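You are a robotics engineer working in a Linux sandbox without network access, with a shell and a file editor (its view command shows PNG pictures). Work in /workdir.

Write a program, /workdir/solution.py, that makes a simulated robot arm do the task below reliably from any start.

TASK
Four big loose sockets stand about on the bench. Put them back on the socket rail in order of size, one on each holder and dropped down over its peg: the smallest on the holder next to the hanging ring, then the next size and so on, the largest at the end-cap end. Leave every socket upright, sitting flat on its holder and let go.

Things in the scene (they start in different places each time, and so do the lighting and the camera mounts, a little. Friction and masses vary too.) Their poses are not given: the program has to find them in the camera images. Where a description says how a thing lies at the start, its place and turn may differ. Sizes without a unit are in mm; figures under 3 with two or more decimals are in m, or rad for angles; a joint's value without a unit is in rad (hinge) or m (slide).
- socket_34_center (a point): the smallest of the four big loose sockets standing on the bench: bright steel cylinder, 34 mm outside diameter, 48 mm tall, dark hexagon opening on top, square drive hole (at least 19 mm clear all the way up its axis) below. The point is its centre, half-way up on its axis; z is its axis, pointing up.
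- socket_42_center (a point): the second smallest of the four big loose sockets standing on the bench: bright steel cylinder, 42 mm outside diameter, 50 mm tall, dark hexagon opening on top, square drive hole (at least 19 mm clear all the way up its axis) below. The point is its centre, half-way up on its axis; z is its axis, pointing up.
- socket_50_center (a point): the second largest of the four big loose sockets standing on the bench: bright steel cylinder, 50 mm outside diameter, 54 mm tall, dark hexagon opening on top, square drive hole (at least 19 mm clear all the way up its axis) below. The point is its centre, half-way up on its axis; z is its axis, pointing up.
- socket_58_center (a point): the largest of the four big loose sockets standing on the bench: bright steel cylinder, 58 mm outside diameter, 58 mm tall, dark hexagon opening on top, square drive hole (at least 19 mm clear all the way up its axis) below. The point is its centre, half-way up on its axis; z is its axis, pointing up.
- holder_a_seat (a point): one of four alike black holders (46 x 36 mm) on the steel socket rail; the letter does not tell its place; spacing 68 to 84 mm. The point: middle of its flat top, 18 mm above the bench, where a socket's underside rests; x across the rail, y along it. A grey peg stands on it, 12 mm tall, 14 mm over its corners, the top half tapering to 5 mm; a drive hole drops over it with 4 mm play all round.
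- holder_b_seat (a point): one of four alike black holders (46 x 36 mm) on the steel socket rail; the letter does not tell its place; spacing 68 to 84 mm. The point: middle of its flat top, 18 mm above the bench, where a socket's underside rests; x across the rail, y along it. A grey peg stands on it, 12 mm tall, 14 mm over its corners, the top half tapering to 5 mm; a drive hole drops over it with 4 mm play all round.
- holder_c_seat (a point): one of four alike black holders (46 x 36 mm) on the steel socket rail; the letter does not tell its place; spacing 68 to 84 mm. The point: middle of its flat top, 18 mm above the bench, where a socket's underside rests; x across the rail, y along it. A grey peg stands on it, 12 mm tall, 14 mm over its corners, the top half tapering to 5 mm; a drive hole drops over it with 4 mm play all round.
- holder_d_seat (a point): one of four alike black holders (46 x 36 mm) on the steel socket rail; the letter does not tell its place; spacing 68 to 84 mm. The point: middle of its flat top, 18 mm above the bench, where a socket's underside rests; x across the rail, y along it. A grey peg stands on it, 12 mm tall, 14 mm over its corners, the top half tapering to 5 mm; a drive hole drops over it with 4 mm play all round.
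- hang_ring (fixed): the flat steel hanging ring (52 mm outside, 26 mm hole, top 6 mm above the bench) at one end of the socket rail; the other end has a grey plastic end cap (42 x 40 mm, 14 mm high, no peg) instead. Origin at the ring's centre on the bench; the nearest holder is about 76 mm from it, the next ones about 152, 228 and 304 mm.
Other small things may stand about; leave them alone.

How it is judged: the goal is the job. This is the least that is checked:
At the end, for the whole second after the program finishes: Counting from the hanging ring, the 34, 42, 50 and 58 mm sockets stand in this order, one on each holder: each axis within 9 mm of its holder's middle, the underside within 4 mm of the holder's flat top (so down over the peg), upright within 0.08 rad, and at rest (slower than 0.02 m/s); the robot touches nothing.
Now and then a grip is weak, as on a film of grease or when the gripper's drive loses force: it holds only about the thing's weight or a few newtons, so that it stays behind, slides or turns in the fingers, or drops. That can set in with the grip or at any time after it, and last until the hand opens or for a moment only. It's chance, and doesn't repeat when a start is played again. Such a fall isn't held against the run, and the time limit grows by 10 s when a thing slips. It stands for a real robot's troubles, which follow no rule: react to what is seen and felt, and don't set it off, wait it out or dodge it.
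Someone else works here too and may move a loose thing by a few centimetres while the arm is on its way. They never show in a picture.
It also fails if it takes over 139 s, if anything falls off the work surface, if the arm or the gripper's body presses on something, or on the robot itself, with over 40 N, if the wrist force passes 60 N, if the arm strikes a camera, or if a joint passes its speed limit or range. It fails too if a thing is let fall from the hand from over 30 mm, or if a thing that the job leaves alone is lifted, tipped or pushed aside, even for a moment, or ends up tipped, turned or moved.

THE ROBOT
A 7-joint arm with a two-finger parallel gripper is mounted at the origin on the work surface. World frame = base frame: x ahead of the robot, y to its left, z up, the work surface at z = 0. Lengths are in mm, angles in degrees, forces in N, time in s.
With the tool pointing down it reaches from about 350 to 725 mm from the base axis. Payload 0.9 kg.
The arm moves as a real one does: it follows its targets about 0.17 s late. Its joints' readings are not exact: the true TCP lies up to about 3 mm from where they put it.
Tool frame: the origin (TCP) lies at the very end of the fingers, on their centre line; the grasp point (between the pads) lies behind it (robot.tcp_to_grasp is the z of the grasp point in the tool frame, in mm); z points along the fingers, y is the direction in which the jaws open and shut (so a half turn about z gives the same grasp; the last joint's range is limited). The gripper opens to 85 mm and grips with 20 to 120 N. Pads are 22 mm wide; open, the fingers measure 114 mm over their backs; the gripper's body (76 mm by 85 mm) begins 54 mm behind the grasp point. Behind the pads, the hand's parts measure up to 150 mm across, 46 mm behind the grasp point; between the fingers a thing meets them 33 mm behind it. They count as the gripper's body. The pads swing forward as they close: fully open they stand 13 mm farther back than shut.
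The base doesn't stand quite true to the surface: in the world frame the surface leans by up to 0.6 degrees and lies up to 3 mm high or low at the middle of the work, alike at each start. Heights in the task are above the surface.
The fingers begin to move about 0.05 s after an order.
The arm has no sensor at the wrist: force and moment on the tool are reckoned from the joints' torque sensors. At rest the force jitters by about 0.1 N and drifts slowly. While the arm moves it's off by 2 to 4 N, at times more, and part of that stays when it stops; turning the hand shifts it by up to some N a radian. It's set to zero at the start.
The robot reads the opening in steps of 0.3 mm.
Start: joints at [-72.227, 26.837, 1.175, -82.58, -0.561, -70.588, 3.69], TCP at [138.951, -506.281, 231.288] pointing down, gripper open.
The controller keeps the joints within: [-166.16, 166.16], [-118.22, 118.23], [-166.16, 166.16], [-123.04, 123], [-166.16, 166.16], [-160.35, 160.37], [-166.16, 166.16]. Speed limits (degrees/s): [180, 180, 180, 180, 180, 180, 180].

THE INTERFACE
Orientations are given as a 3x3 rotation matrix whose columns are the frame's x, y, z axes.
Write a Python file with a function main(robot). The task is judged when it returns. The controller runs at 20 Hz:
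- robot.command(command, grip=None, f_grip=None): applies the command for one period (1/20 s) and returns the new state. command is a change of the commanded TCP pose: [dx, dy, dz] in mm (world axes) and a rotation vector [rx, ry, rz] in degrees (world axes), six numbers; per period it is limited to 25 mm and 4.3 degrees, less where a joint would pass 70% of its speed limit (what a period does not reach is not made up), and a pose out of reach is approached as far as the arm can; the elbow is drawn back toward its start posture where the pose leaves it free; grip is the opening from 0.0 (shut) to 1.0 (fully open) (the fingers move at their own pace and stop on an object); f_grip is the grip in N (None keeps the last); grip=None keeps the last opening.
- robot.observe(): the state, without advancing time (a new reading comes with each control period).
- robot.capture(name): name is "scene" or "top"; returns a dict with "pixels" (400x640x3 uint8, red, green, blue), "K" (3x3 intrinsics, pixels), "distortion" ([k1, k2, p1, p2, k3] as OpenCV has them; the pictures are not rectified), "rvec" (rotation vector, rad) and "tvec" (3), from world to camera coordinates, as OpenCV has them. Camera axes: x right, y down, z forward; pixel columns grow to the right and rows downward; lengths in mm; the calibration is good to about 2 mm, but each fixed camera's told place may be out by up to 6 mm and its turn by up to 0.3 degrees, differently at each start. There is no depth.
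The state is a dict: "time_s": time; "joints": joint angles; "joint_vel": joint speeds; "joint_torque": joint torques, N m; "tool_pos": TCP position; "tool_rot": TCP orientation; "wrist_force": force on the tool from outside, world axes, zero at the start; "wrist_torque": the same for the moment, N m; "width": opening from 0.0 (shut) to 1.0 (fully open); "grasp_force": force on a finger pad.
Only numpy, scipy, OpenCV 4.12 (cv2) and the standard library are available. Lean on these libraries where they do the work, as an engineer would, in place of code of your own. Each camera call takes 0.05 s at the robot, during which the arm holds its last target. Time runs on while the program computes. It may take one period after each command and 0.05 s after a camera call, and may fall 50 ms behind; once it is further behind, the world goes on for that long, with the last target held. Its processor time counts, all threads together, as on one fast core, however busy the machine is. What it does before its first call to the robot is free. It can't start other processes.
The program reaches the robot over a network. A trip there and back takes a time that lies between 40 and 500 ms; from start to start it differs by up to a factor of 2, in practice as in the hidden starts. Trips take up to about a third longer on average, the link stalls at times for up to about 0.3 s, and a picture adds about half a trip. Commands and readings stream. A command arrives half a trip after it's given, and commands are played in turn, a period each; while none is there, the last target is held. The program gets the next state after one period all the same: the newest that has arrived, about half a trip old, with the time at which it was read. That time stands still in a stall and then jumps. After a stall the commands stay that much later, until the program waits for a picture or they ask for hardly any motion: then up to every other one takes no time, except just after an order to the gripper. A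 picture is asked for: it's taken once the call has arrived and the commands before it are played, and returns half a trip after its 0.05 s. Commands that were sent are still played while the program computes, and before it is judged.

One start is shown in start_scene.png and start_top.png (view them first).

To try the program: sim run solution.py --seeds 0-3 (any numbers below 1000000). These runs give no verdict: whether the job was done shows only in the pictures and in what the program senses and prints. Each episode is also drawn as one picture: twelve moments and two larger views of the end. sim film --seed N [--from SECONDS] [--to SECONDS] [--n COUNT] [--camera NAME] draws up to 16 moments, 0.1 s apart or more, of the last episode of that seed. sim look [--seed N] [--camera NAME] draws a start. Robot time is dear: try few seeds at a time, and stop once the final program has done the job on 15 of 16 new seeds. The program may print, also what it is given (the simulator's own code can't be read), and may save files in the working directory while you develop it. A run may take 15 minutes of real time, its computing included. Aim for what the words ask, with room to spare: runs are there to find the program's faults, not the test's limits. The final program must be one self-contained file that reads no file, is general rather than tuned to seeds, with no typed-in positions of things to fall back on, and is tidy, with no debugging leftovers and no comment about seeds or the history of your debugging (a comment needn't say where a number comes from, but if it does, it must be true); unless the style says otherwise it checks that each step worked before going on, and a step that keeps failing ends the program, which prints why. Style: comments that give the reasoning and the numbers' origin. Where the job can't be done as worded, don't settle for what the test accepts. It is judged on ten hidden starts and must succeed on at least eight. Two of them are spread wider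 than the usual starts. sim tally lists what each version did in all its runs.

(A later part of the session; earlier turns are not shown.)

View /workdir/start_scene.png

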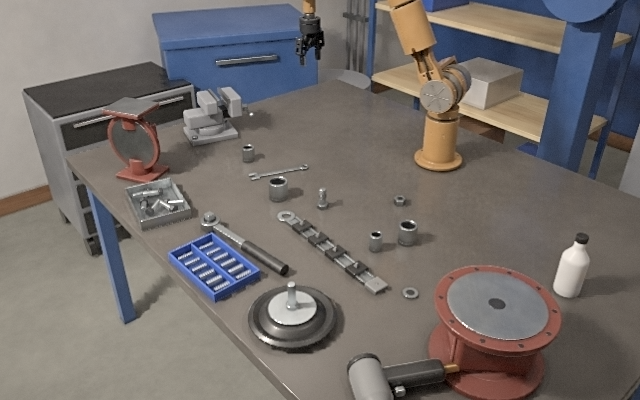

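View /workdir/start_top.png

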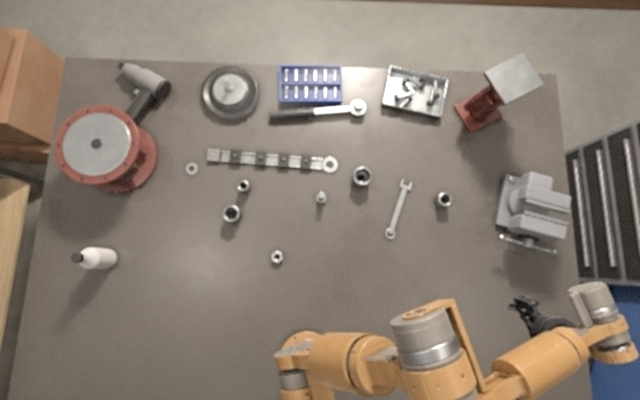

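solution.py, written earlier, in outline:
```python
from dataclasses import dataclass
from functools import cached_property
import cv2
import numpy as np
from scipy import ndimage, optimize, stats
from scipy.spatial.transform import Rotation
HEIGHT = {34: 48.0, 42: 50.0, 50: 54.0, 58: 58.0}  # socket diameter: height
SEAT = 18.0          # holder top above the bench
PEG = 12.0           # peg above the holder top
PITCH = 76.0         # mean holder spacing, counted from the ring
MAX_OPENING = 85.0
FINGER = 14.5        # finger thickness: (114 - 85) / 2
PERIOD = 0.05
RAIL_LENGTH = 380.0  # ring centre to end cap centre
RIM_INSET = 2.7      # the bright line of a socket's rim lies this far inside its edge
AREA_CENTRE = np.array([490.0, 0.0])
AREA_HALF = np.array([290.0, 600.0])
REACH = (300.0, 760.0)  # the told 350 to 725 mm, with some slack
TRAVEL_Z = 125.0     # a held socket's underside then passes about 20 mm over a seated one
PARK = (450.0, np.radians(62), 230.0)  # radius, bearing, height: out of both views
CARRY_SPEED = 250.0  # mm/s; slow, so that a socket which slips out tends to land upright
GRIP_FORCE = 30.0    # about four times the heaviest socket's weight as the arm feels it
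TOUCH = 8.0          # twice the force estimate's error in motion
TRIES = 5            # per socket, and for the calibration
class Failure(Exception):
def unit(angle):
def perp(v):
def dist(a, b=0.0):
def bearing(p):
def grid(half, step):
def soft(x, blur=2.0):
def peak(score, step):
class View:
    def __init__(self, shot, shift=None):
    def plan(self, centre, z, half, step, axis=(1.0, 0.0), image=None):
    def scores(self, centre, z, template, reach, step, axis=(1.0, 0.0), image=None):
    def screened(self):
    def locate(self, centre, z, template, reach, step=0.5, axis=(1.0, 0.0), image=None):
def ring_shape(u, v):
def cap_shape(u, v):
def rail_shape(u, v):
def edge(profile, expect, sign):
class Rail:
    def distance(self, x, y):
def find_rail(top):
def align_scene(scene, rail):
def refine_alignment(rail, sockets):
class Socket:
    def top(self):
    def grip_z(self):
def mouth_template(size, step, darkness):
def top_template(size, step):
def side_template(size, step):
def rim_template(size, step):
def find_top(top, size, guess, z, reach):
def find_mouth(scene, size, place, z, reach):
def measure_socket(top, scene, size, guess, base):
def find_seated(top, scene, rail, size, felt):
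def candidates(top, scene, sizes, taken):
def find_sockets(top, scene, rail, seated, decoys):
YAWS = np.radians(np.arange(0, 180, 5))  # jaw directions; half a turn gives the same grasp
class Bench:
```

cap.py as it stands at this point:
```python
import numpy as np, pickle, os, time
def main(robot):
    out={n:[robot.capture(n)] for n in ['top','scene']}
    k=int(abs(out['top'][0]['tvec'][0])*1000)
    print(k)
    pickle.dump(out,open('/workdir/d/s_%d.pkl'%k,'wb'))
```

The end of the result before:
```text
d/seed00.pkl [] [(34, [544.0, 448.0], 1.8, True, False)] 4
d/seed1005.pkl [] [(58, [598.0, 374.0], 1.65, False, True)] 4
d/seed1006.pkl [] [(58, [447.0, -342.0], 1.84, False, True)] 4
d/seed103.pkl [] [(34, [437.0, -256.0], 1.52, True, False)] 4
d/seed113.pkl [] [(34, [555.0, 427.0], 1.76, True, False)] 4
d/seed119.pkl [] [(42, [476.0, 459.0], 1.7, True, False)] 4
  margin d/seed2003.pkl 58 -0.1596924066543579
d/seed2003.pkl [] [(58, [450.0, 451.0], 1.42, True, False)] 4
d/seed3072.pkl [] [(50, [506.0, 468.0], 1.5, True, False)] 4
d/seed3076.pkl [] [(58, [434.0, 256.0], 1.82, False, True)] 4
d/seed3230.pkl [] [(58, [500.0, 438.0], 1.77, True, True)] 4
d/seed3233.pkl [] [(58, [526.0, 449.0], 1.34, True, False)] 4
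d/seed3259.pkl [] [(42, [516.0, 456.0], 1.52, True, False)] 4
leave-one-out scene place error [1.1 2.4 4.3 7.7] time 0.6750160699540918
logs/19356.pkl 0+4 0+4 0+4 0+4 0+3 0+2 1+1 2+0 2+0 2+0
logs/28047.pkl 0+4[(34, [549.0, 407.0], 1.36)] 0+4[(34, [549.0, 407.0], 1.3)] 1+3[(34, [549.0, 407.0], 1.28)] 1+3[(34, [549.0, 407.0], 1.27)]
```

```bash
cd /workdir && sim run solution.py --seeds 4000 2>&1 | tail -14; sim run solution.py --seeds 5000-5003 2>&1 | tail -60
```

```text
seed 4000: ran (97.67 s, 1.88 s of it while the program computed)
  peaks (forces smoothed over 0.04 s; joint_speed as a share of its limit): {'wrist_N': 25.45, 'joint_speed': 0.52}; upsets: ['socket_34 was moved 28 mm at 34.5 s']
  printed:
    camera offset [5.3 2.2] mm
    36 s, seated: 42 (2.5 mm off)
    52 s, seated: 42 (2.5 mm off), 58 (1.8 mm off)
    69 s, seated: 34 (0.5 mm off), 42 (2.2 mm off), 58 (1.5 mm off)
    socket 50 slipped out of the fingers
    79 s, seated: 34 (0.5 mm off), 42 (2.2 mm off), 58 (1.5 mm off)
    96 s, seated: 34 (1.0 mm off), 42 (2.7 mm off), 50 (0.4 mm off), 58 (2.0 mm off)
    done: all four sockets are seen seated in order
seed 4000 drawn, picture: /workdir/pics/film_126_4000.png
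1 run
seed 5000: ran (89.88 s, 3.32 s of it while the program computed)
  peaks (forces smoothed over 0.04 s; joint_speed as a share of its limit): {'wrist_N': 24.45, 'joint_speed': 0.55}; upsets: ['socket_34 was moved 32 mm at 5.0 s']
  printed:
    camera offset [-6.   0.3] mm
    36 s, seated: 34 (1.0 mm off)
    53 s, seated: 34 (1.0 mm off), 42 (2.3 mm off)
    71 s, seated: 34 (1.0 mm off), 42 (2.3 mm off), 58 (0.6 mm off)
    88 s, seated: 34 (1.3 mm off), 42 (2.1 mm off), 50 (1.1 mm off), 58 (0.8 mm off)
    done: all four sockets are seen seated in order
seed 5001: ran (95.32 s, 3.27 s of it while the program computed)
  peaks (forces smoothed over 0.04 s; joint_speed as a share of its limit): {'wrist_N': 22.04, 'joint_speed': 0.44}
  printed:
    camera offset [0.4 3.1] mm
    39 s, seated: 42 (0.6 mm off)
    59 s, seated: 34 (2.5 mm off), 42 (0.8 mm off)
    76 s, seated: 34 (2.5 mm off), 42 (0.8 mm off), 58 (0.8 mm off)
    94 s, seated: 34 (2.5 mm off), 42 (0.8 mm off), 50 (1.1 mm off), 58 (0.4 mm off)
    done: all four sockets are seen seated in order
seed 5002: ran (105.06 s, 4.49 s of it while the program computed)
  peaks (forces smoothed over 0.04 s; joint_speed as a share of its limit): {'wrist_N': 28.78, 'joint_speed': 0.54}; upsets: ['socket_34 was moved 31 mm at 3.5 s']
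  printed:
    camera offset [-7.7 -5.7] mm
    socket 58 slipped out of the fingers
    31 s, seated: none
    47 s, seated: 58 (0.5 mm off)
    70 s, seated: 42 (3.0 mm off), 58 (0.5 mm off)
    87 s, seated: 34 (0.4 mm off), 42 (3.0 mm off), 58 (0.2 mm off)
    103 s, seated: 34 (0.4 mm off), 42 (3.0 mm off), 50 (0.8 mm off), 58 (0.6 mm off)
    done: all four sockets are seen seated in order
seed 5003: ran (95.21 s, 2.99 s of it while the program computed)
  peaks (forces smoothed over 0.04 s; joint_speed as a share of its limit): {'wrist_N': 24.7, 'joint_speed': 0.58}; upsets: ['socket_34 was moved 25 mm at 74.7 s']
  printed:
    camera offset [-0.   2.7] mm
    37 s, seated: 50 (1.1 mm off)
    54 s, seated: 50 (1.2 mm off), 58 (1.3 mm off)
    73 s, seated: 42 (2.7 mm off), 50 (1.1 mm off), 58 (1.5 mm off)
    socket 34 is not where it was; looking again
    77 s, seated: 42 (2.7 mm off), 50 (1.1 mm off), 58 (1.5 mm off)
    93 s, seated: 34 (1.6 mm off), 42 (2.7 mm off), 50 (1.1 mm off), 58 (1.5 mm off)
    done: all four sockets are seen seated in order
seed 5000 drawn, picture: /workdir/pics/film_130_5000.png
seed 5001 drawn, picture: /workdir/pics/film_130_5001.png
seed 5002 drawn, picture: /workdir/pics/film_130_5002.png
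seed 5003 drawn, picture: /workdir/pics/film_130_5003.png
4 run
```

```bash
cd /workdir && sim run solution.py --seeds 5004-5007 2>&1 | tail -60
```

View /workdir/pics/film_130_5002.png

```text
seed 5004: ran (95.97 s, 5.83 s of it while the program computed)
  peaks (forces smoothed over 0.04 s; joint_speed as a share of its limit): {'wrist_N': 23.41, 'joint_speed': 0.4}
  printed:
    camera offset [ 5.4 -0. ] mm
    37 s, seated: 42 (3.0 mm off)
    54 s, seated: 42 (2.8 mm off), 58 (1.0 mm off)
    74 s, seated: 42 (2.8 mm off), 50 (2.1 mm off), 58 (1.3 mm off)
    94 s, seated: 34 (3.8 mm off), 42 (3.0 mm off), 50 (2.0 mm off), 58 (1.3 mm off)
    done: all four sockets are seen seated in order
seed 5005: ran (97.76 s, 2.56 s of it while the program computed)
  peaks (forces smoothed over 0.04 s; joint_speed as a share of its limit): {'wrist_N': 21.34, 'joint_speed': 0.58}
  printed:
    camera offset [2.1 4.2] mm
    39 s, seated: 50 (0.8 mm off)
    57 s, seated: 34 (2.4 mm off), 50 (0.8 mm off)
    77 s, seated: 34 (2.4 mm off), 42 (2.0 mm off), 50 (0.8 mm off)
    96 s, seated: 34 (2.5 mm off), 42 (2.0 mm off), 50 (0.8 mm off), 58 (1.2 mm off)
    done: all four sockets are seen seated in order
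seed 5006: ran (93.77 s, 2.67 s of it while the program computed)
  peaks (forces smoothed over 0.04 s; joint_speed as a share of its limit): {'wrist_N': 22.75, 'joint_speed': 0.44}
  printed:
    camera offset [ 4.8 -0.5] mm
    39 s, seated: 58 (2.8 mm off)
    59 s, seated: 34 (1.8 mm off), 58 (2.9 mm off)
    77 s, seated: 34 (1.6 mm off), 42 (2.2 mm off), 58 (2.8 mm off)
    92 s, seated: 34 (1.6 mm off), 42 (1.8 mm off), 50 (0.7 mm off), 58 (2.8 mm off)
    done: all four sockets are seen seated in order
seed 5007: ran (93.34 s, 3.19 s of it while the program computed)
  peaks (forces smoothed over 0.04 s; joint_speed as a share of its limit): {'wrist_N': 23.93, 'joint_speed': 0.4}
  printed:
    camera offset [3.9 0.9] mm
    40 s, seated: 42 (3.5 mm off)
    58 s, seated: 34 (2.1 mm off), 42 (3.5 mm off)
    76 s, seated: 34 (2.1 mm off), 42 (3.5 mm off), 58 (0.8 mm off)
    92 s, seated: 34 (2.1 mm off), 42 (3.6 mm off), 50 (1.8 mm off), 58 (0.8 mm off)
    done: all four sockets are seen seated in order
seed 5004 drawn, picture: /workdir/pics/film_134_5004.png
seed 5005 drawn, picture: /workdir/pics/film_134_5005.png
seed 5006 drawn, picture: /workdir/pics/film_134_5006.png
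seed 5007 drawn, picture: /workdir/pics/film_134_5007.png
4 run
```

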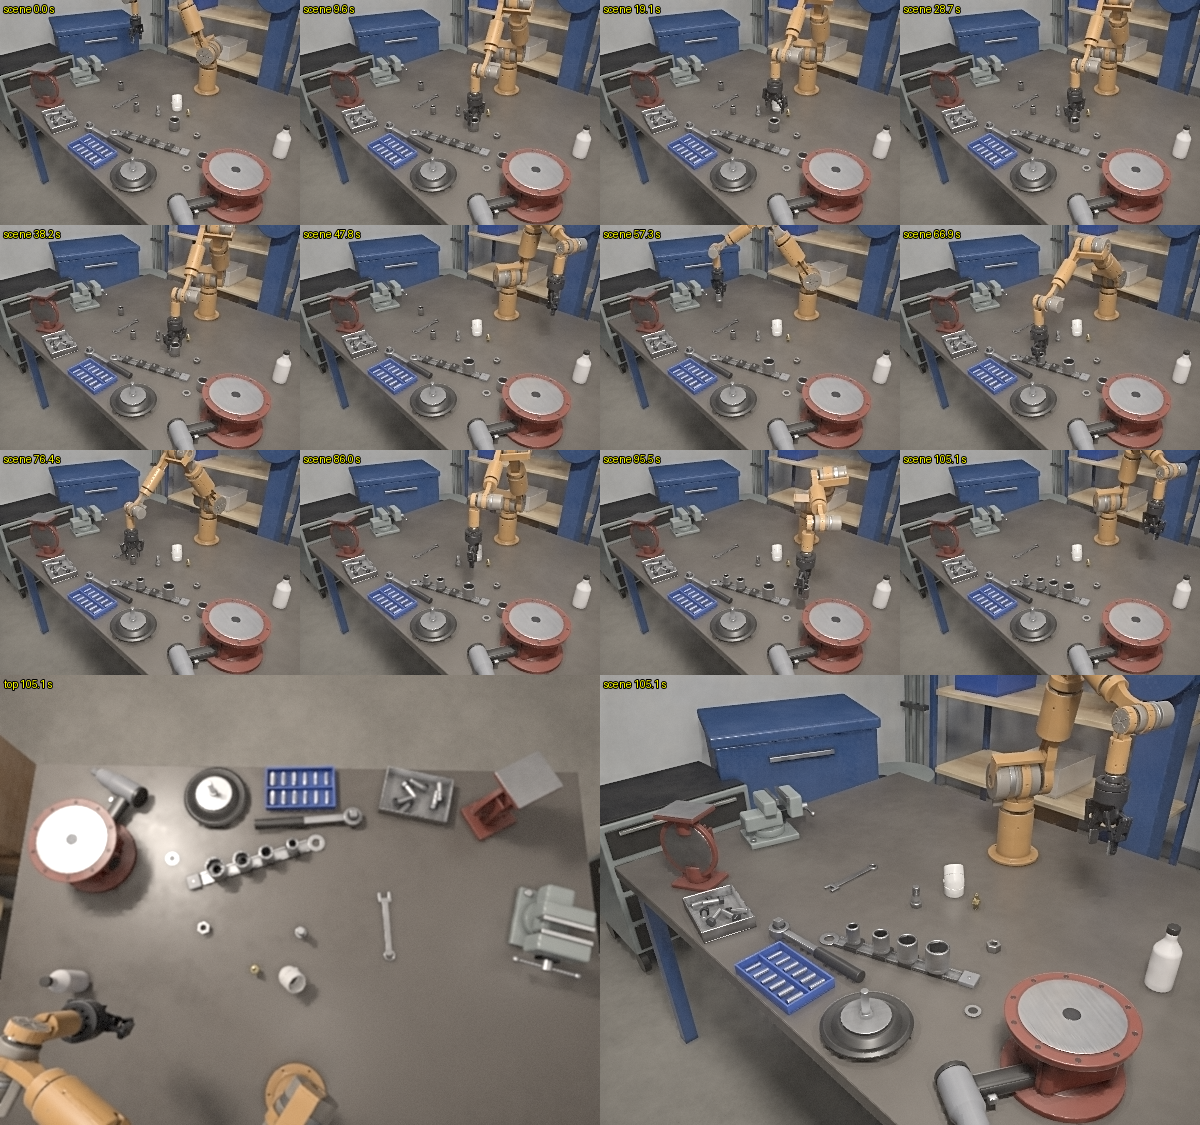

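```bash
cd /workdir && sim run solution.py --seeds 5008-5011 2>&1 | tail -60
```

```text
seed 5008: ran (92.7 s, 2.61 s of it while the program computed)
  peaks (forces smoothed over 0.04 s; joint_speed as a share of its limit): {'wrist_N': 17.46, 'joint_speed': 0.41}
  printed:
    camera offset [6.3 5.4] mm
    37 s, seated: 50 (2.0 mm off)
    54 s, seated: 50 (2.2 mm off), 58 (1.1 mm off)
    71 s, seated: 42 (0.2 mm off), 50 (2.3 mm off), 58 (1.1 mm off)
    91 s, seated: 34 (1.4 mm off), 42 (0.0 mm off), 50 (2.3 mm off), 58 (1.1 mm off)
    done: all four sockets are seen seated in order
seed 5009: ran (98.48 s, 2.7 s of it while the program computed)
  peaks (forces smoothed over 0.04 s; joint_speed as a share of its limit): {'wrist_N': 20.07, 'joint_speed': 0.43}; upsets: ['socket_34 was moved 29 mm at 3.4 s']
  printed:
    socket 34 is not where it was; looking again
    camera offset [-3.6  7.4] mm
    40 s, seated: 50 (1.2 mm off)
    57 s, seated: 34 (1.0 mm off), 50 (1.2 mm off)
    78 s, seated: 34 (1.0 mm off), 50 (1.5 mm off), 58 (1.9 mm off)
    97 s, seated: 34 (1.2 mm off), 42 (0.6 mm off), 50 (1.5 mm off), 58 (2.1 mm off)
    done: all four sockets are seen seated in order
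seed 5010: ran (100.59 s, 3.14 s of it while the program computed)
  peaks (forces smoothed over 0.04 s; joint_speed as a share of its limit): {'wrist_N': 25.89, 'joint_speed': 0.33}; upsets: ['socket_34 was moved 34 mm at 3.1 s']
  printed:
    camera offset [0.7 7.5] mm
    38 s, seated: 58 (2.0 mm off)
    socket 34 slipped out of the fingers
    46 s, seated: 58 (2.0 mm off)
    64 s, seated: 34 (1.1 mm off), 58 (1.7 mm off)
    81 s, seated: 34 (1.1 mm off), 50 (2.1 mm off), 58 (1.7 mm off)
    99 s, seated: 34 (1.3 mm off), 42 (2.7 mm off), 50 (2.1 mm off), 58 (2.0 mm off)
    done: all four sockets are seen seated in order
seed 5011: ran (87.16 s, 6.78 s of it while the program computed)
  peaks (forces smoothed over 0.04 s; joint_speed as a share of its limit): {'wrist_N': 32.43, 'joint_speed': 0.34}
  printed:
    camera offset [-1.6  1.5] mm
    socket 42 slipped out of the fingers
    33 s, seated: none
    50 s, seated: 42 (1.8 mm off)
    67 s, seated: 42 (2.1 mm off), 50 (1.8 mm off)
    84 s, seated: 42 (2.1 mm off), 50 (1.8 mm off), 58 (1.1 mm off)
    stopped: no upright socket of size [34] in reach
seed 5008 drawn, picture: /workdir/pics/film_138_5008.png
seed 5009 drawn, picture: /workdir/pics/film_138_5009.png
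seed 5010 drawn, picture: /workdir/pics/film_138_5010.png
seed 5011 drawn, picture: /workdir/pics/film_138_5011.png
4 run
```

View /workdir/pics/film_138_5011.png

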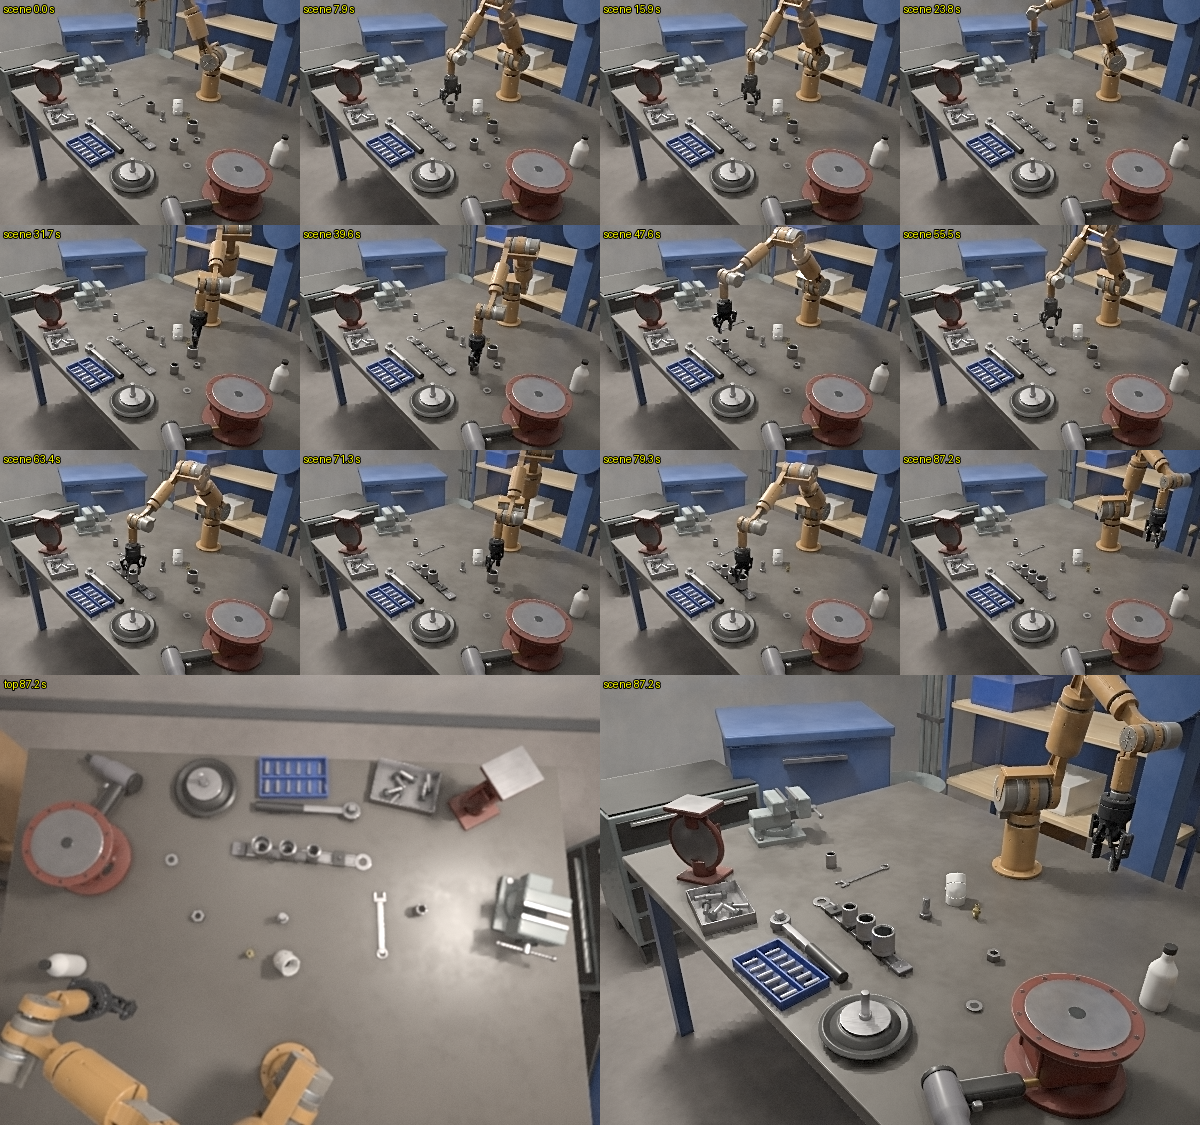

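```bash
cd /workdir && sim run cap.py --seeds 5011 2>&1 | tail -5; f=$(ls -t d/s_*.pkl | head -1); mv $f d/seed5011.pkl; cat > t31.py <<'E'
import pickle,sys
from solution import *
import solution
np.set_printoptions(precision=1,suppress=True,linewidth=200)
ms=solution.measure_socket
d=pickle.load(open(f'd/seed{sys.argv[1]}.pkl','rb')); top,sc=View(d['top'][0]),View(d['scene'][0])
rail=find_rail(top); sc.shift=align_scene(sc,rail); sc.shift+=refine_alignment(rail,Bench(top,sc,rail,()).sockets)
def m(top,scene,size,guess,base):
    r=ms(top,scene,size,guess,base); z=base+HEIGHT[size]
    p,mo,ri=find_top(top,size,guess,z,12); sp,si=find_mouth(scene,size,p,z,11)
    raw=scene.locate(p,z,side_template(size,1),11,1,image=scene.matte)
    plan, rr = scene.plan(raw[0], z, 40, 1), np.hypot(*grid(40, 1))
    around = np.median(plan[abs(rr - size / 2 - 7) < 2]); rim = np.percentile(plan[abs(rr - size / 2 + RIM_INSET) < 1.5], 80); inside = np.median(plan[rr < size / 2 - 9])
    if base==0: print('   ',size,guess,p,'mouth %.2f rim %.2f side %.2f raw %.2f rimb %.2f in %.2f apart %.1f'%(mo,ri,si,raw[1],rim/around,inside/around,dist(p,sp)), r and round(r.score,2))
    return r
solution.measure_socket=m; B=Bench(top,sc,rail,())
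print([(s.size,s.place,round(s.score,2),s.from_above,s.scene_place is not None) for s in B.sockets])
c=np.array([float(sys.argv[2]),float(sys.argv[3])])
cv2.imwrite('o.png',np.clip(np.hstack([v.plan(c,48,80,.35,image=v.pixels) for v in (top,sc)]),0,255).astype(np.uint8)[...,::-1])
E
OMP_NUM_THREADS=1 python3 t31.py 5011 440 -360
```

View /workdir/o.png

```text
seed 5011: ran (1.57 s)
  peaks (forces smoothed over 0.04 s; joint_speed as a share of its limit): {'wrist_N': 0.03, 'joint_speed': 0.0}
  printed:
    30619
1 run
    34 [556. 246.] [554.5 246.2] mouth 0.68 rim 0.13 side 0.63 raw 0.63 rimb 1.25 in 0.11 apart 2.8 None
    42 [556. 246.] [556.8 244.8] mouth 0.75 rim 0.56 side 0.89 raw 0.89 rimb 1.60 in 0.14 apart 0.0 2.2
    50 [556. 246.] [560.5 242.8] mouth 0.40 rim 0.28 side 0.61 raw 0.61 rimb 1.39 in 0.27 apart 5.0 None
    58 [556. 246.] [559.5 252.5] mouth 0.26 rim 0.18 side 0.00 raw 0.42 rimb 1.29 in 0.92 apart 4.2 None
    34 [414. -96.] [406.2 -89.5] mouth 0.48 rim 0.13 side 0.00 raw 0.37 rimb 1.07 in 0.23 apart 7.3 None
    42 [414. -96.] [410.5 -95.8] mouth 0.71 rim 0.14 side 0.73 raw 0.73 rimb 1.15 in 0.23 apart 5.0 1.59
    50 [414. -96.] [413.  -95.2] mouth 0.73 rim 0.53 side 0.88 raw 0.88 rimb 1.40 in 0.28 apart 1.4 2.06
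    58 [414. -96.] [418.  -95.2] mouth 0.41 rim 0.20 side 0.63 raw 0.63 rimb 1.28 in 0.45 apart 2.2 None
    34 [ 466. -376.] [ 466.  -375.5] mouth 0.75 rim 0.49 side 0.71 raw 0.71 rimb 1.47 in 0.21 apart 1.4 1.88
    42 [ 466. -376.] [ 467.  -378.2] mouth 0.48 rim 0.27 side 0.54 raw 0.54 rimb 1.28 in 0.57 apart 8.2 None
    50 [ 466. -376.] [ 467.  -381.8] mouth 0.30 rim 0.22 side 0.00 raw 0.31 rimb 1.05 in 0.98 apart 11.0 None
    58 [ 466. -376.] [ 453.5 -363.5] mouth 0.35 rim 0.08 side 0.00 raw 0.26 rimb 1.04 in 1.00 apart 11.4 None
    34 [588. 360.] [588.8 360. ] mouth 0.67 rim 0.88 side 0.00 raw 0.12 rimb 1.00 in 0.82 apart 15.6 None
    42 [588. 360.] [585.5 361.5] mouth 0.07 rim 0.21 side 0.00 raw 0.11 rimb 1.01 in 0.87 apart 15.6 None
    50 [588. 360.] [580.8 366.5] mouth 0.06 rim 0.16 side 0.00 raw 0.01 rimb 1.02 in 0.97 apart 15.6 None
    58 [588. 360.] [581.  370.5] mouth 0.10 rim 0.14 side 0.00 raw -0.02 rimb 1.02 in 0.98 apart 15.6 None
    34 [378. 194.] [371.5 193.5] mouth 0.54 rim 0.08 side 0.35 raw 0.35 rimb 1.60 in 0.25 apart 11.7 None
    42 [378. 194.] [376.  192.5] mouth 0.63 rim 0.26 side 0.46 raw 0.46 rimb 1.29 in 0.22 apart 4.1 None
    50 [378. 194.] [380.5 194. ] mouth 0.58 rim 0.21 side 0.79 raw 0.79 rimb 1.46 in 0.26 apart 6.4 1.58
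    58 [378. 194.] [379.  200.2] mouth 0.63 rim 0.60 side 0.84 raw 0.84 rimb 1.74 in 0.26 apart 1.0 2.02
    34 [320. 138.] [317.  142.8] mouth 0.57 rim 0.05 side 0.00 raw 0.11 rimb 1.08 in 0.95 apart 12.1 None
    42 [320. 138.] [319.2 135. ] mouth 0.61 rim 0.18 side 0.00 raw 0.08 rimb 1.02 in 0.99 apart 13.6 None
    50 [320. 138.] [314.  134.5] mouth 0.57 rim 0.21 side 0.00 raw 0.02 rimb 1.02 in 1.00 apart 5.8 None
    58 [320. 138.] [312.5 139. ] mouth 0.49 rim 0.16 side 0.00 raw -0.01 rimb 1.03 in 1.01 apart 3.6 None
    34 [ 452. -340.] [ 463.5 -348.2] mouth 0.34 rim 0.09 side 0.00 raw 0.30 rimb 1.32 in 0.67 apart 11.2 None
    42 [ 452. -340.] [ 450.8 -349.5] mouth 0.46 rim 0.02 side 0.00 raw 0.31 rimb 1.34 in 0.75 apart 15.6 None
    50 [ 452. -340.] [ 452. -340.] mouth 0.62 rim 0.14 side 0.00 raw 0.21 rimb 1.21 in 0.94 apart 15.6 None
    58 [ 452. -340.] [ 448.5 -338. ] mouth 0.57 rim 0.17 side 0.00 raw 0.09 rimb 1.04 in 1.00 apart 15.6 None
    34 [500. 556.] [487.5 543.5] mouth 0.25 rim 0.04 side 0.00 raw 0.33 rimb 1.03 in 0.61 apart 3.2 None
    42 [500. 556.] [489.5 546.5] mouth 0.19 rim 0.06 side 0.00 raw 0.61 rimb 0.98 in 0.61 apart 11.0 None
    50 [500. 556.] [512.5 566.5] mouth 0.33 rim 0.03 side 0.00 raw 0.53 rimb 1.02 in 0.62 apart 13.0 None
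    58 [500. 556.] [510. 565.] mouth 0.33 rim 0.14 side 0.00 raw 0.75 rimb 1.02 in 0.62 apart 11.4 None
    34 [ 650. -152.] [ 658.2 -162.8] mouth -0.08 rim 0.24 side 0.74 raw 0.74 rimb 1.20 in 0.55 apart 12.5 None
    42 [ 650. -152.] [ 637.5 -157. ] mouth 0.09 rim -0.01 side 0.00 raw 0.46 rimb 1.23 in 0.78 apart 14.2 None
    50 [ 650. -152.] [ 637.5 -159.2] mouth 0.10 rim 0.02 side 0.00 raw 0.13 rimb 1.17 in 1.09 apart 15.6 None
    58 [ 650. -152.] [ 637.5 -164.5] mouth 0.13 rim -0.01 side 0.00 raw 0.11 rimb 1.05 in 1.01 apart 13.0 None
[(42, array([556.8, 244.8]), 2.2, True, True), (50, array([413. , -95.2]), 2.06, True, True), (34, array([ 466. , -375.5]), 1.88, True, True), (58, array([379. , 200.2]), 2.02, True, True)]
```

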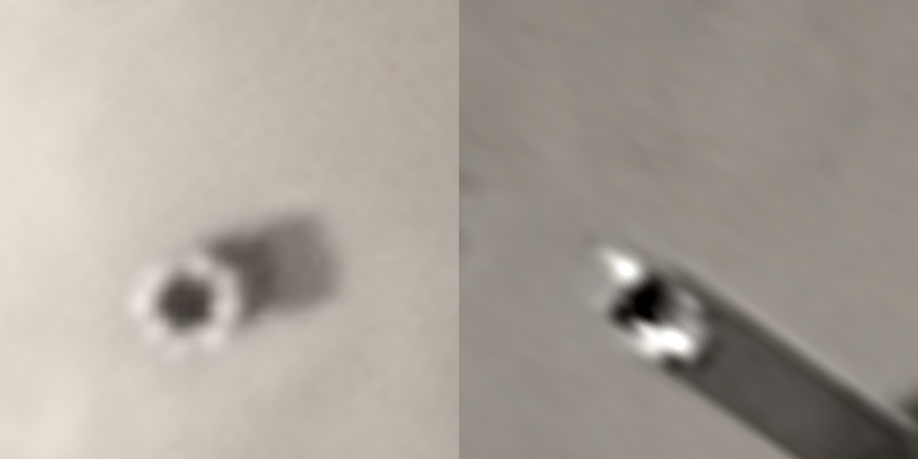

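```bash
cd /workdir && mkdir -p h && (cat solution.py; cat <<'E'

import pickle
def main(robot):
    arm=Arm(robot)
    out={n:[robot.capture(n)] for n in ['top','scene']}
    arm.park(3.0)
    for n in out: out[n].append(robot.capture(n))
    pickle.dump(out,open('/workdir/h/p5011.pkl','wb'))
E
) > cap2.py && sim run cap2.py --seeds 5011 | tail -4
sed -i 's#/workdir/d/s_#/workdir/h/s_#' cap.py
sim run cap.py --seeds 6000-6063 > cap.out 2>&1; python3 - <<'E'
import re,os
t=open('/workdir/cap.out').read()
for s,k in re.findall(r'seed (\d+): ran.*?printed:\s+(\d+)',t,re.S):
    if os.path.exists(f'/workdir/h/s_{k}.pkl'): os.rename(f'/workdir/h/s_{k}.pkl',f'/workdir/h/seed{s}.pkl')
print(len(os.listdir('/workdir/h')), sum(map(float,re.findall(r'ran \(([\d.]+) s',t))))
E
tail -3 cap.out
```

```text
seed 5011: ran (6.18 s)
  peaks (forces smoothed over 0.04 s; joint_speed as a share of its limit): {'wrist_N': 0.42, 'joint_speed': 0.23}
seed 5011 drawn, picture: /workdir/pics/film_140_5011.png
1 run
65 100.83
  printed:
    7956
64 run
```

```bash
cd /workdir && cat > t32.py <<'E'
import pickle,glob,os,time,sys
from solution import *
import solution
np.set_printoptions(precision=1,suppress=True,linewidth=200)
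ms=solution.measure_socket; tiles=[]
for f in sorted(glob.glob('h/*.pkl')):
    d=pickle.load(open(f,'rb')); top,sc=View(d['top'][0]),View(d['scene'][0])
    rail=find_rail(top); sc.shift=align_scene(sc,rail); S=Bench(top,sc,rail).sockets
    shift=sc.shift+refine_alignment(rail,S)
    top,sc=View(d['top'][-1]),View(d['scene'][-1],shift)
    got=[]
    def m(*a):
        r=ms(*a); got.append(r); return r
    solution.measure_socket=m; B=Bench(top,sc,rail); solution.measure_socket=ms
    false=[(r.size,r.place.round().tolist(),round(r.score,2),r.from_above,r.scene_place is not None) for r in got if r and min(dist(r.place,s.place) for s in B.sockets)>20]
    if len(B.loose)<4 or B.seated or false or min(s.score for s in B.sockets)<1.8 or not all(s.from_above for s in B.sockets):
        print(f,false,[(k,s.place.round().tolist(),round(s.score,2),s.from_above,s.scene_place is not None) for k,s in B.loose.items() if s.score<1.8 or not s.from_above],len(B.loose))
    row=[]
    for k in HEIGHT:
        s=B.loose.get(k); t=np.zeros((61,61,3),np.uint8)
        if s:
            t=np.clip(top.plan(s.place,s.top,42,1.4,image=top.pixels),0,255).astype(np.uint8)
            for a in np.arange(8)*np.pi/4: t[tuple(np.round(30+unit(a)*k/2/1.4).astype(int))]=(255,0,0)
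        row.append(t)
    t=np.hstack(row+[np.zeros((61,4,3),np.uint8)]); cv2.putText(t,f[-8:-4],(0,9),0,.35,(255,255,0)); tiles.append(t)
while len(tiles)%5: tiles.append(tiles[0]*0)
cv2.imwrite('o.png',cv2.resize(np.vstack([np.hstack(tiles[i:i+5]) for i in range(0,len(tiles),5)]),None,fx=1.3,fy=1.3)[...,::-1])
E
OMP_NUM_THREADS=1 python3 t32.py
sed -i "s#d=pickle.load(open(f'd/seed{sys.argv\[1\]}.pkl','rb'))#d=pickle.load(open(sys.argv[1],'rb'))#; s#^def m(top#top,sc=View(d['top'][-1]),View(d['scene'][-1],sc.shift)\ndef m(top#; s#o.png#o2.png#" t31.py; OMP_NUM_THREADS=1 python3 t31.py h/p5011.pkl 440 -360 | grep -e '-3[0-9][0-9]'
```

View /workdir/o.png

View /workdir/o2.png

```text
h/p5011.pkl [] [] 3
h/seed6010.pkl [] [(58, [539.0, 42.0], 1.9, False, True)] 4
h/seed6014.pkl [] [(42, [560.0, 440.0], 1.61, True, False)] 4
h/seed6022.pkl [] [(34, [586.0, 319.0], 1.48, False, True)] 4
h/seed6031.pkl [] [(42, [496.0, 454.0], 1.74, True, False)] 4
h/seed6045.pkl [] [(58, [495.0, -156.0], 1.98, False, True), (42, [552.0, 401.0], 2.01, False, True)] 4
    34 [ 466. -376.] [ 466.  -374.5] mouth 0.61 rim 0.21 side 0.69 raw 0.69 rimb 1.25 in 0.06 apart 1.4 None
    42 [ 466. -376.] [ 467.5 -377.2] mouth 0.51 rim 0.18 side 0.64 raw 0.64 rimb 1.18 in 0.31 apart 10.0 None
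    50 [ 466. -376.] [ 461.  -363.5] mouth 0.44 rim 0.07 side 0.00 raw 0.49 rimb 1.05 in 0.59 apart 13.0 None
    58 [ 466. -376.] [ 456.  -363.5] mouth 0.46 rim 0.09 side 0.00 raw 0.30 rimb 1.07 in 0.97 apart 15.6 None
    34 [ 464. -372.] [ 466.  -374.5] mouth 0.61 rim 0.21 side 0.69 raw 0.69 rimb 1.25 in 0.06 apart 1.4 None
    42 [ 464. -372.] [ 467.5 -377.2] mouth 0.51 rim 0.18 side 0.64 raw 0.64 rimb 1.18 in 0.31 apart 10.0 None
    50 [ 464. -372.] [ 461.  -363.8] mouth 0.44 rim 0.07 side 0.00 raw 0.49 rimb 1.05 in 0.59 apart 13.0 None
    58 [ 464. -372.] [ 457.5 -361.5] mouth 0.50 rim 0.11 side 0.00 raw 0.33 rimb 1.09 in 0.86 apart 15.6 None
```

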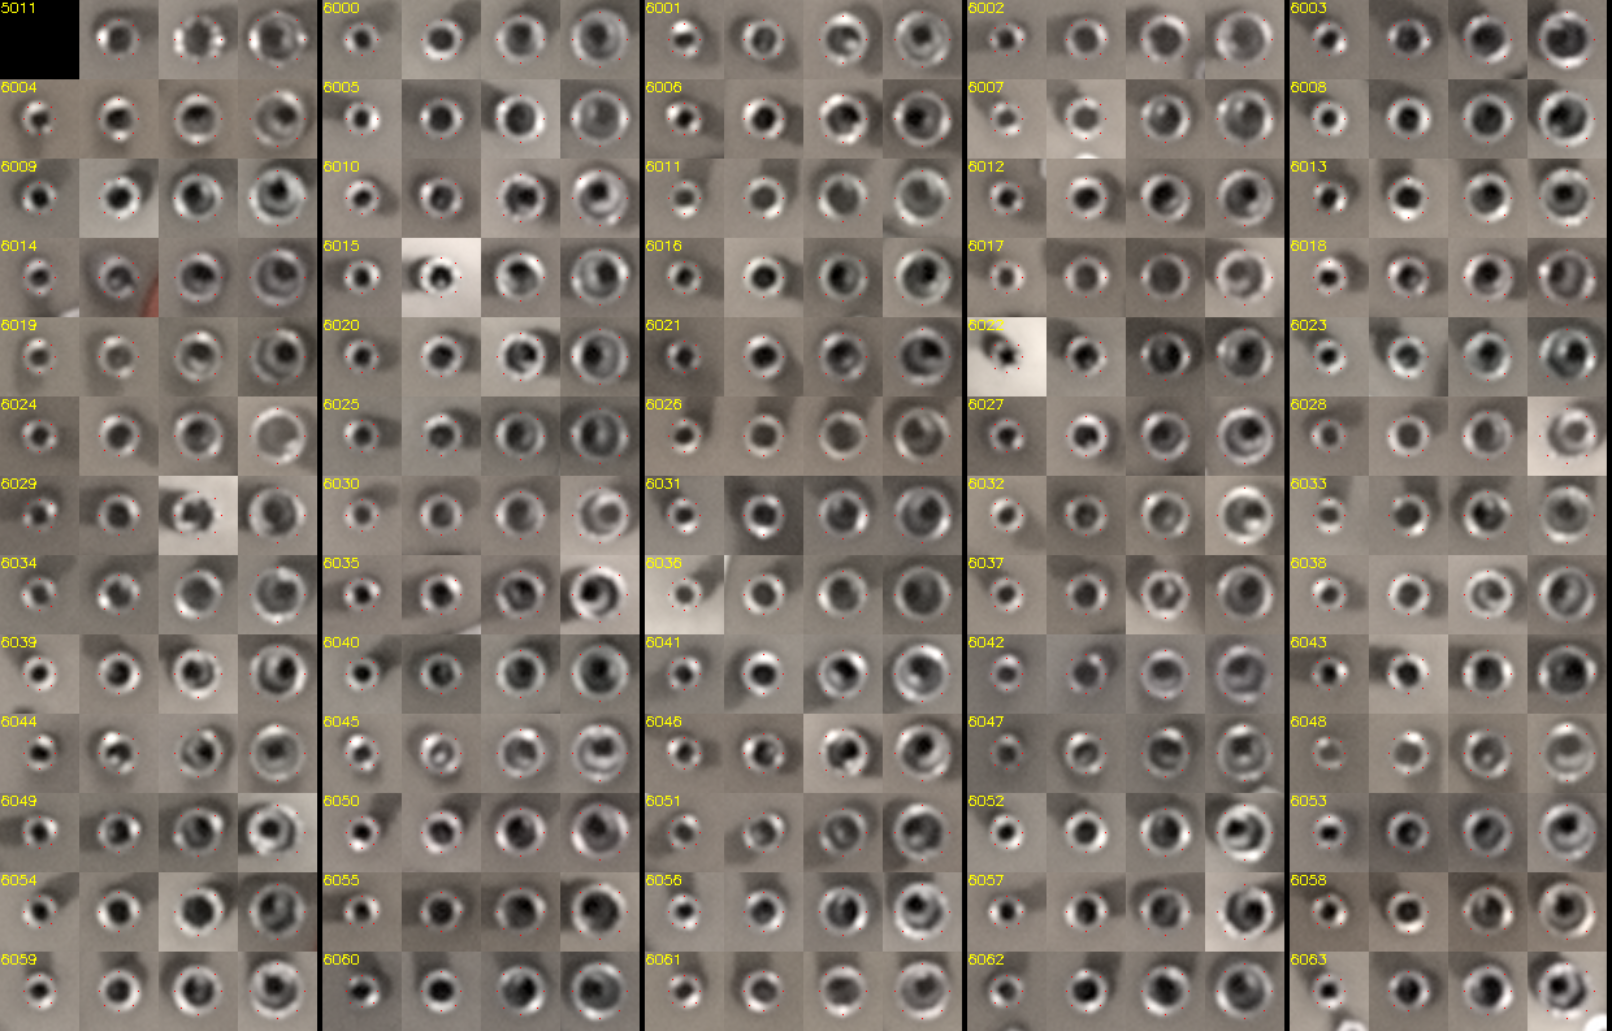

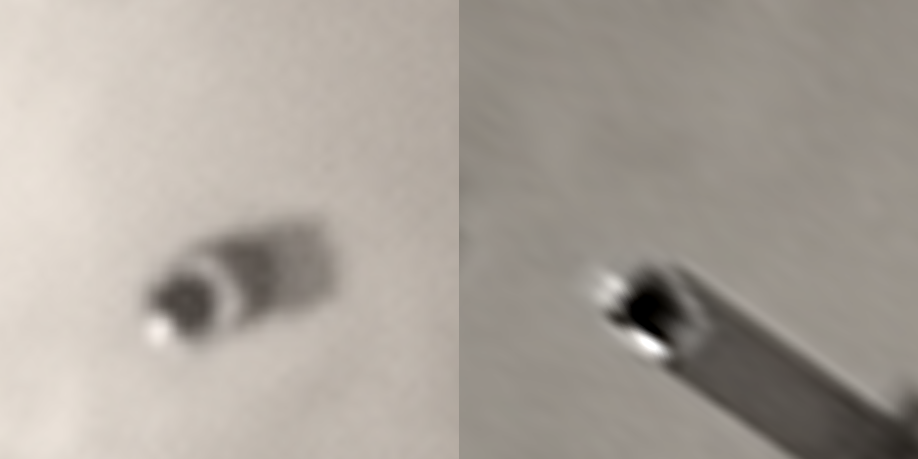

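```bash
cd /workdir && cat > t33.py <<'E'
import pickle,glob,sys
from solution import *
import solution
from multiprocessing import Pool
def looks(f):
    d=pickle.load(open(f,'rb'))
    if 'shots' in d:
        sh=d['shots']; return [(r,sh[k+1][2]) for k,(n,t,r) in enumerate(sh) if n=='top']
    return list(zip(d['top'],d['scene']))[:2 if 'p5011' in f else 1]
def do(f):
    out=[];rail=None
    for j,(a,b) in enumerate(looks(f)):
        top,sc=View(a),View(b)
        if rail is None: rail=find_rail(top); sc.shift=align_scene(sc,rail); shift=sc.shift+refine_alignment(rail,Bench(top,sc,rail).sockets)
        sc.shift=shift; B=Bench(top,sc,rail)
        C=[(p,s,SEAT if rail.distance(*p)<22 else 0.,0) for p in candidates(top,sc,list(HEIGHT),[rail.ring]) for s in HEIGHT]+[(p,s,SEAT,1) for s,p in rail.holders.items()]
        for p,size,base,k in C:
            z=base+HEIGHT[size]; q,mo,ri=find_top(top,size,p,z,12); sp,si=find_mouth(sc,size,q,z,11)
            near=min(B.sockets,key=lambda s:dist(s.place,q))
            out.append((f,j,size,q.round().tolist(),round(mo,2),round(ri,2),round(si,2),round(dist(q,sp),1),k,round(dist(near.place,q)),near.size))
    return out
if __name__=='__main__':
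    F=sorted(glob.glob('d/seed*.pkl')+glob.glob('h/*.pkl')+glob.glob('logs/*.pkl'))
    R=sum(Pool(4).map(do,F),[]); pickle.dump(R,open('R.pkl','wb'))
    print(len(R))
    for r in sorted([r for r in R if r[9]>14 and r[6]>0.35 and r[4]>0.25 and r[7]<8],key=lambda r:-(r[4]+r[6]-.03*r[7]))[:40]: print(r)
    T=np.array([r[4:8] for r in R if r[9]<4 and r[2]==r[10] and r[6]>0]); print(np.percentile(T,[0,.5,1,5,50,95,99,100],axis=0))
E
OMP_NUM_THREADS=1 python3 t33.py
```

```text
12352
('h/p5011.pkl', 1, 34, [466.0, -374.0], 0.61, 0.21, 0.69, 1.4, 0, 284, 50)
('h/p5011.pkl', 1, 34, [466.0, -374.0], 0.61, 0.21, 0.69, 1.4, 0, 284, 50)
('logs/1079.pkl', 4, 42, [540.0, -27.0], 0.36, 0.16, 0.85, 4.1, 0, 31, 42)
('h/seed6046.pkl', 0, 34, [590.0, 348.0], 0.81, 0.87, 0.36, 2.8, 0, 194, 42)
('logs/1079.pkl', 5, 42, [540.0, -27.0], 0.34, 0.16, 0.86, 4.1, 0, 31, 42)
('h/seed6024.pkl', 0, 50, [739.0, -112.0], 0.42, 0.09, 0.71, 6.4, 0, 203, 42)
('logs/23625.pkl', 6, 50, [727.0, -124.0], 0.36, 0.1, 0.67, 4.2, 0, 199, 42)
('logs/291.pkl', 3, 50, [734.0, -160.0], 0.32, 0.09, 0.77, 6.3, 0, 175, 34)
('logs/291.pkl', 5, 50, [734.0, -159.0], 0.33, 0.09, 0.77, 6.7, 0, 175, 34)
('d/seed11.pkl', 0, 42, [739.0, -150.0], 0.41, 0.11, 0.67, 6.3, 0, 319, 34)
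('logs/291.pkl', 2, 50, [734.0, -160.0], 0.31, 0.09, 0.77, 6.3, 0, 243, 34)
('d/seed3290.pkl', 0, 50, [724.0, -92.0], 0.34, 0.09, 0.75, 6.7, 0, 309, 34)
('logs/291.pkl', 4, 50, [734.0, -159.0], 0.33, 0.1, 0.77, 7.2, 0, 175, 34)
('h/seed6046.pkl', 0, 34, [708.0, -16.0], 0.3, 0.07, 0.79, 7.1, 0, 183, 58)
('logs/1079.pkl', 5, 34, [542.0, -23.0], 0.36, 0.14, 0.64, 4.1, 0, 27, 42)
('logs/1079.pkl', 5, 42, [522.0, 40.0], 0.33, 0.19, 0.67, 4.1, 0, 34, 50)
('logs/291.pkl', 1, 50, [734.0, -158.0], 0.32, 0.09, 0.77, 7.2, 0, 241, 34)
('d/seed20.pkl', 0, 34, [746.0, -153.0], 0.5, 0.08, 0.45, 4.0, 0, 264, 58)
('logs/1079.pkl', 4, 42, [521.0, 42.0], 0.32, 0.17, 0.67, 5.4, 0, 34, 50)
('logs/291.pkl', 4, 42, [732.0, -162.0], 0.35, 0.1, 0.61, 4.5, 0, 172, 34)
('h/seed6048.pkl', 0, 42, [745.0, -111.0], 0.37, 0.09, 0.58, 4.2, 0, 222, 58)
('logs/291.pkl', 3, 42, [731.0, -162.0], 0.35, 0.1, 0.61, 5.0, 0, 172, 34)
('logs/291.pkl', 6, 42, [732.0, -161.0], 0.35, 0.09, 0.61, 5.0, 0, 172, 34)
('h/seed6057.pkl', 0, 50, [729.0, -163.0], 0.26, 0.11, 0.77, 7.6, 0, 318, 42)
('logs/291.pkl', 1, 42, [731.0, -162.0], 0.34, 0.1, 0.61, 5.0, 0, 239, 34)
('logs/291.pkl', 5, 42, [732.0, -160.0], 0.36, 0.09, 0.61, 5.7, 0, 172, 34)
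('logs/20532.pkl', 5, 34, [741.0, -163.0], 0.41, 0.12, 0.45, 2.2, 0, 142, 50)
('d/seed11.pkl', 0, 34, [735.0, -152.0], 0.41, 0.11, 0.5, 4.0, 0, 316, 34)
('logs/291.pkl', 2, 42, [732.0, -162.0], 0.34, 0.1, 0.61, 5.4, 0, 241, 34)
('logs/20532.pkl', 4, 34, [741.0, -163.0], 0.4, 0.12, 0.45, 2.2, 0, 142, 50)
('d/seed15.pkl', 0, 34, [752.0, -117.0], 0.34, 0.09, 0.53, 3.2, 0, 323, 50)
('logs/20532.pkl', 2, 34, [742.0, -164.0], 0.38, 0.12, 0.46, 2.2, 0, 142, 50)
('logs/20532.pkl', 1, 34, [740.0, -163.0], 0.39, 0.12, 0.44, 2.2, 0, 277, 50)
('d/seed18.pkl', 0, 42, [731.0, -161.0], 0.36, 0.1, 0.59, 6.4, 0, 262, 34)
('logs/291.pkl', 0, 42, [731.0, -161.0], 0.36, 0.1, 0.59, 6.4, 0, 262, 34)
('logs/20532.pkl', 3, 34, [741.0, -163.0], 0.39, 0.12, 0.45, 2.8, 0, 142, 50)
('d/seed3290.pkl', 0, 42, [720.0, -94.0], 0.37, 0.1, 0.56, 6.0, 0, 305, 34)
('d/seed06.pkl', 0, 34, [741.0, -163.0], 0.38, 0.13, 0.45, 2.8, 0, 278, 50)
('logs/20532.pkl', 0, 34, [741.0, -163.0], 0.38, 0.13, 0.45, 2.8, 0, 278, 50)
('d/seed16.pkl', 0, 34, [719.0, -140.0], 0.43, 0.13, 0.46, 5.1, 0, 352, 58)
[[0.37 0.13 0.63 0.  ]
 [0.39 0.36 0.68 0.  ]
 [0.43 0.4  0.7  0.  ]
 [0.62 0.49 0.75 0.  ]
 [0.78 0.64 0.85 0.  ]
 [0.86 0.76 0.91 1.4 ]
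 [0.88 0.81 0.93 3.  ]
 [0.9  0.86 0.94 4.5 ]]
```

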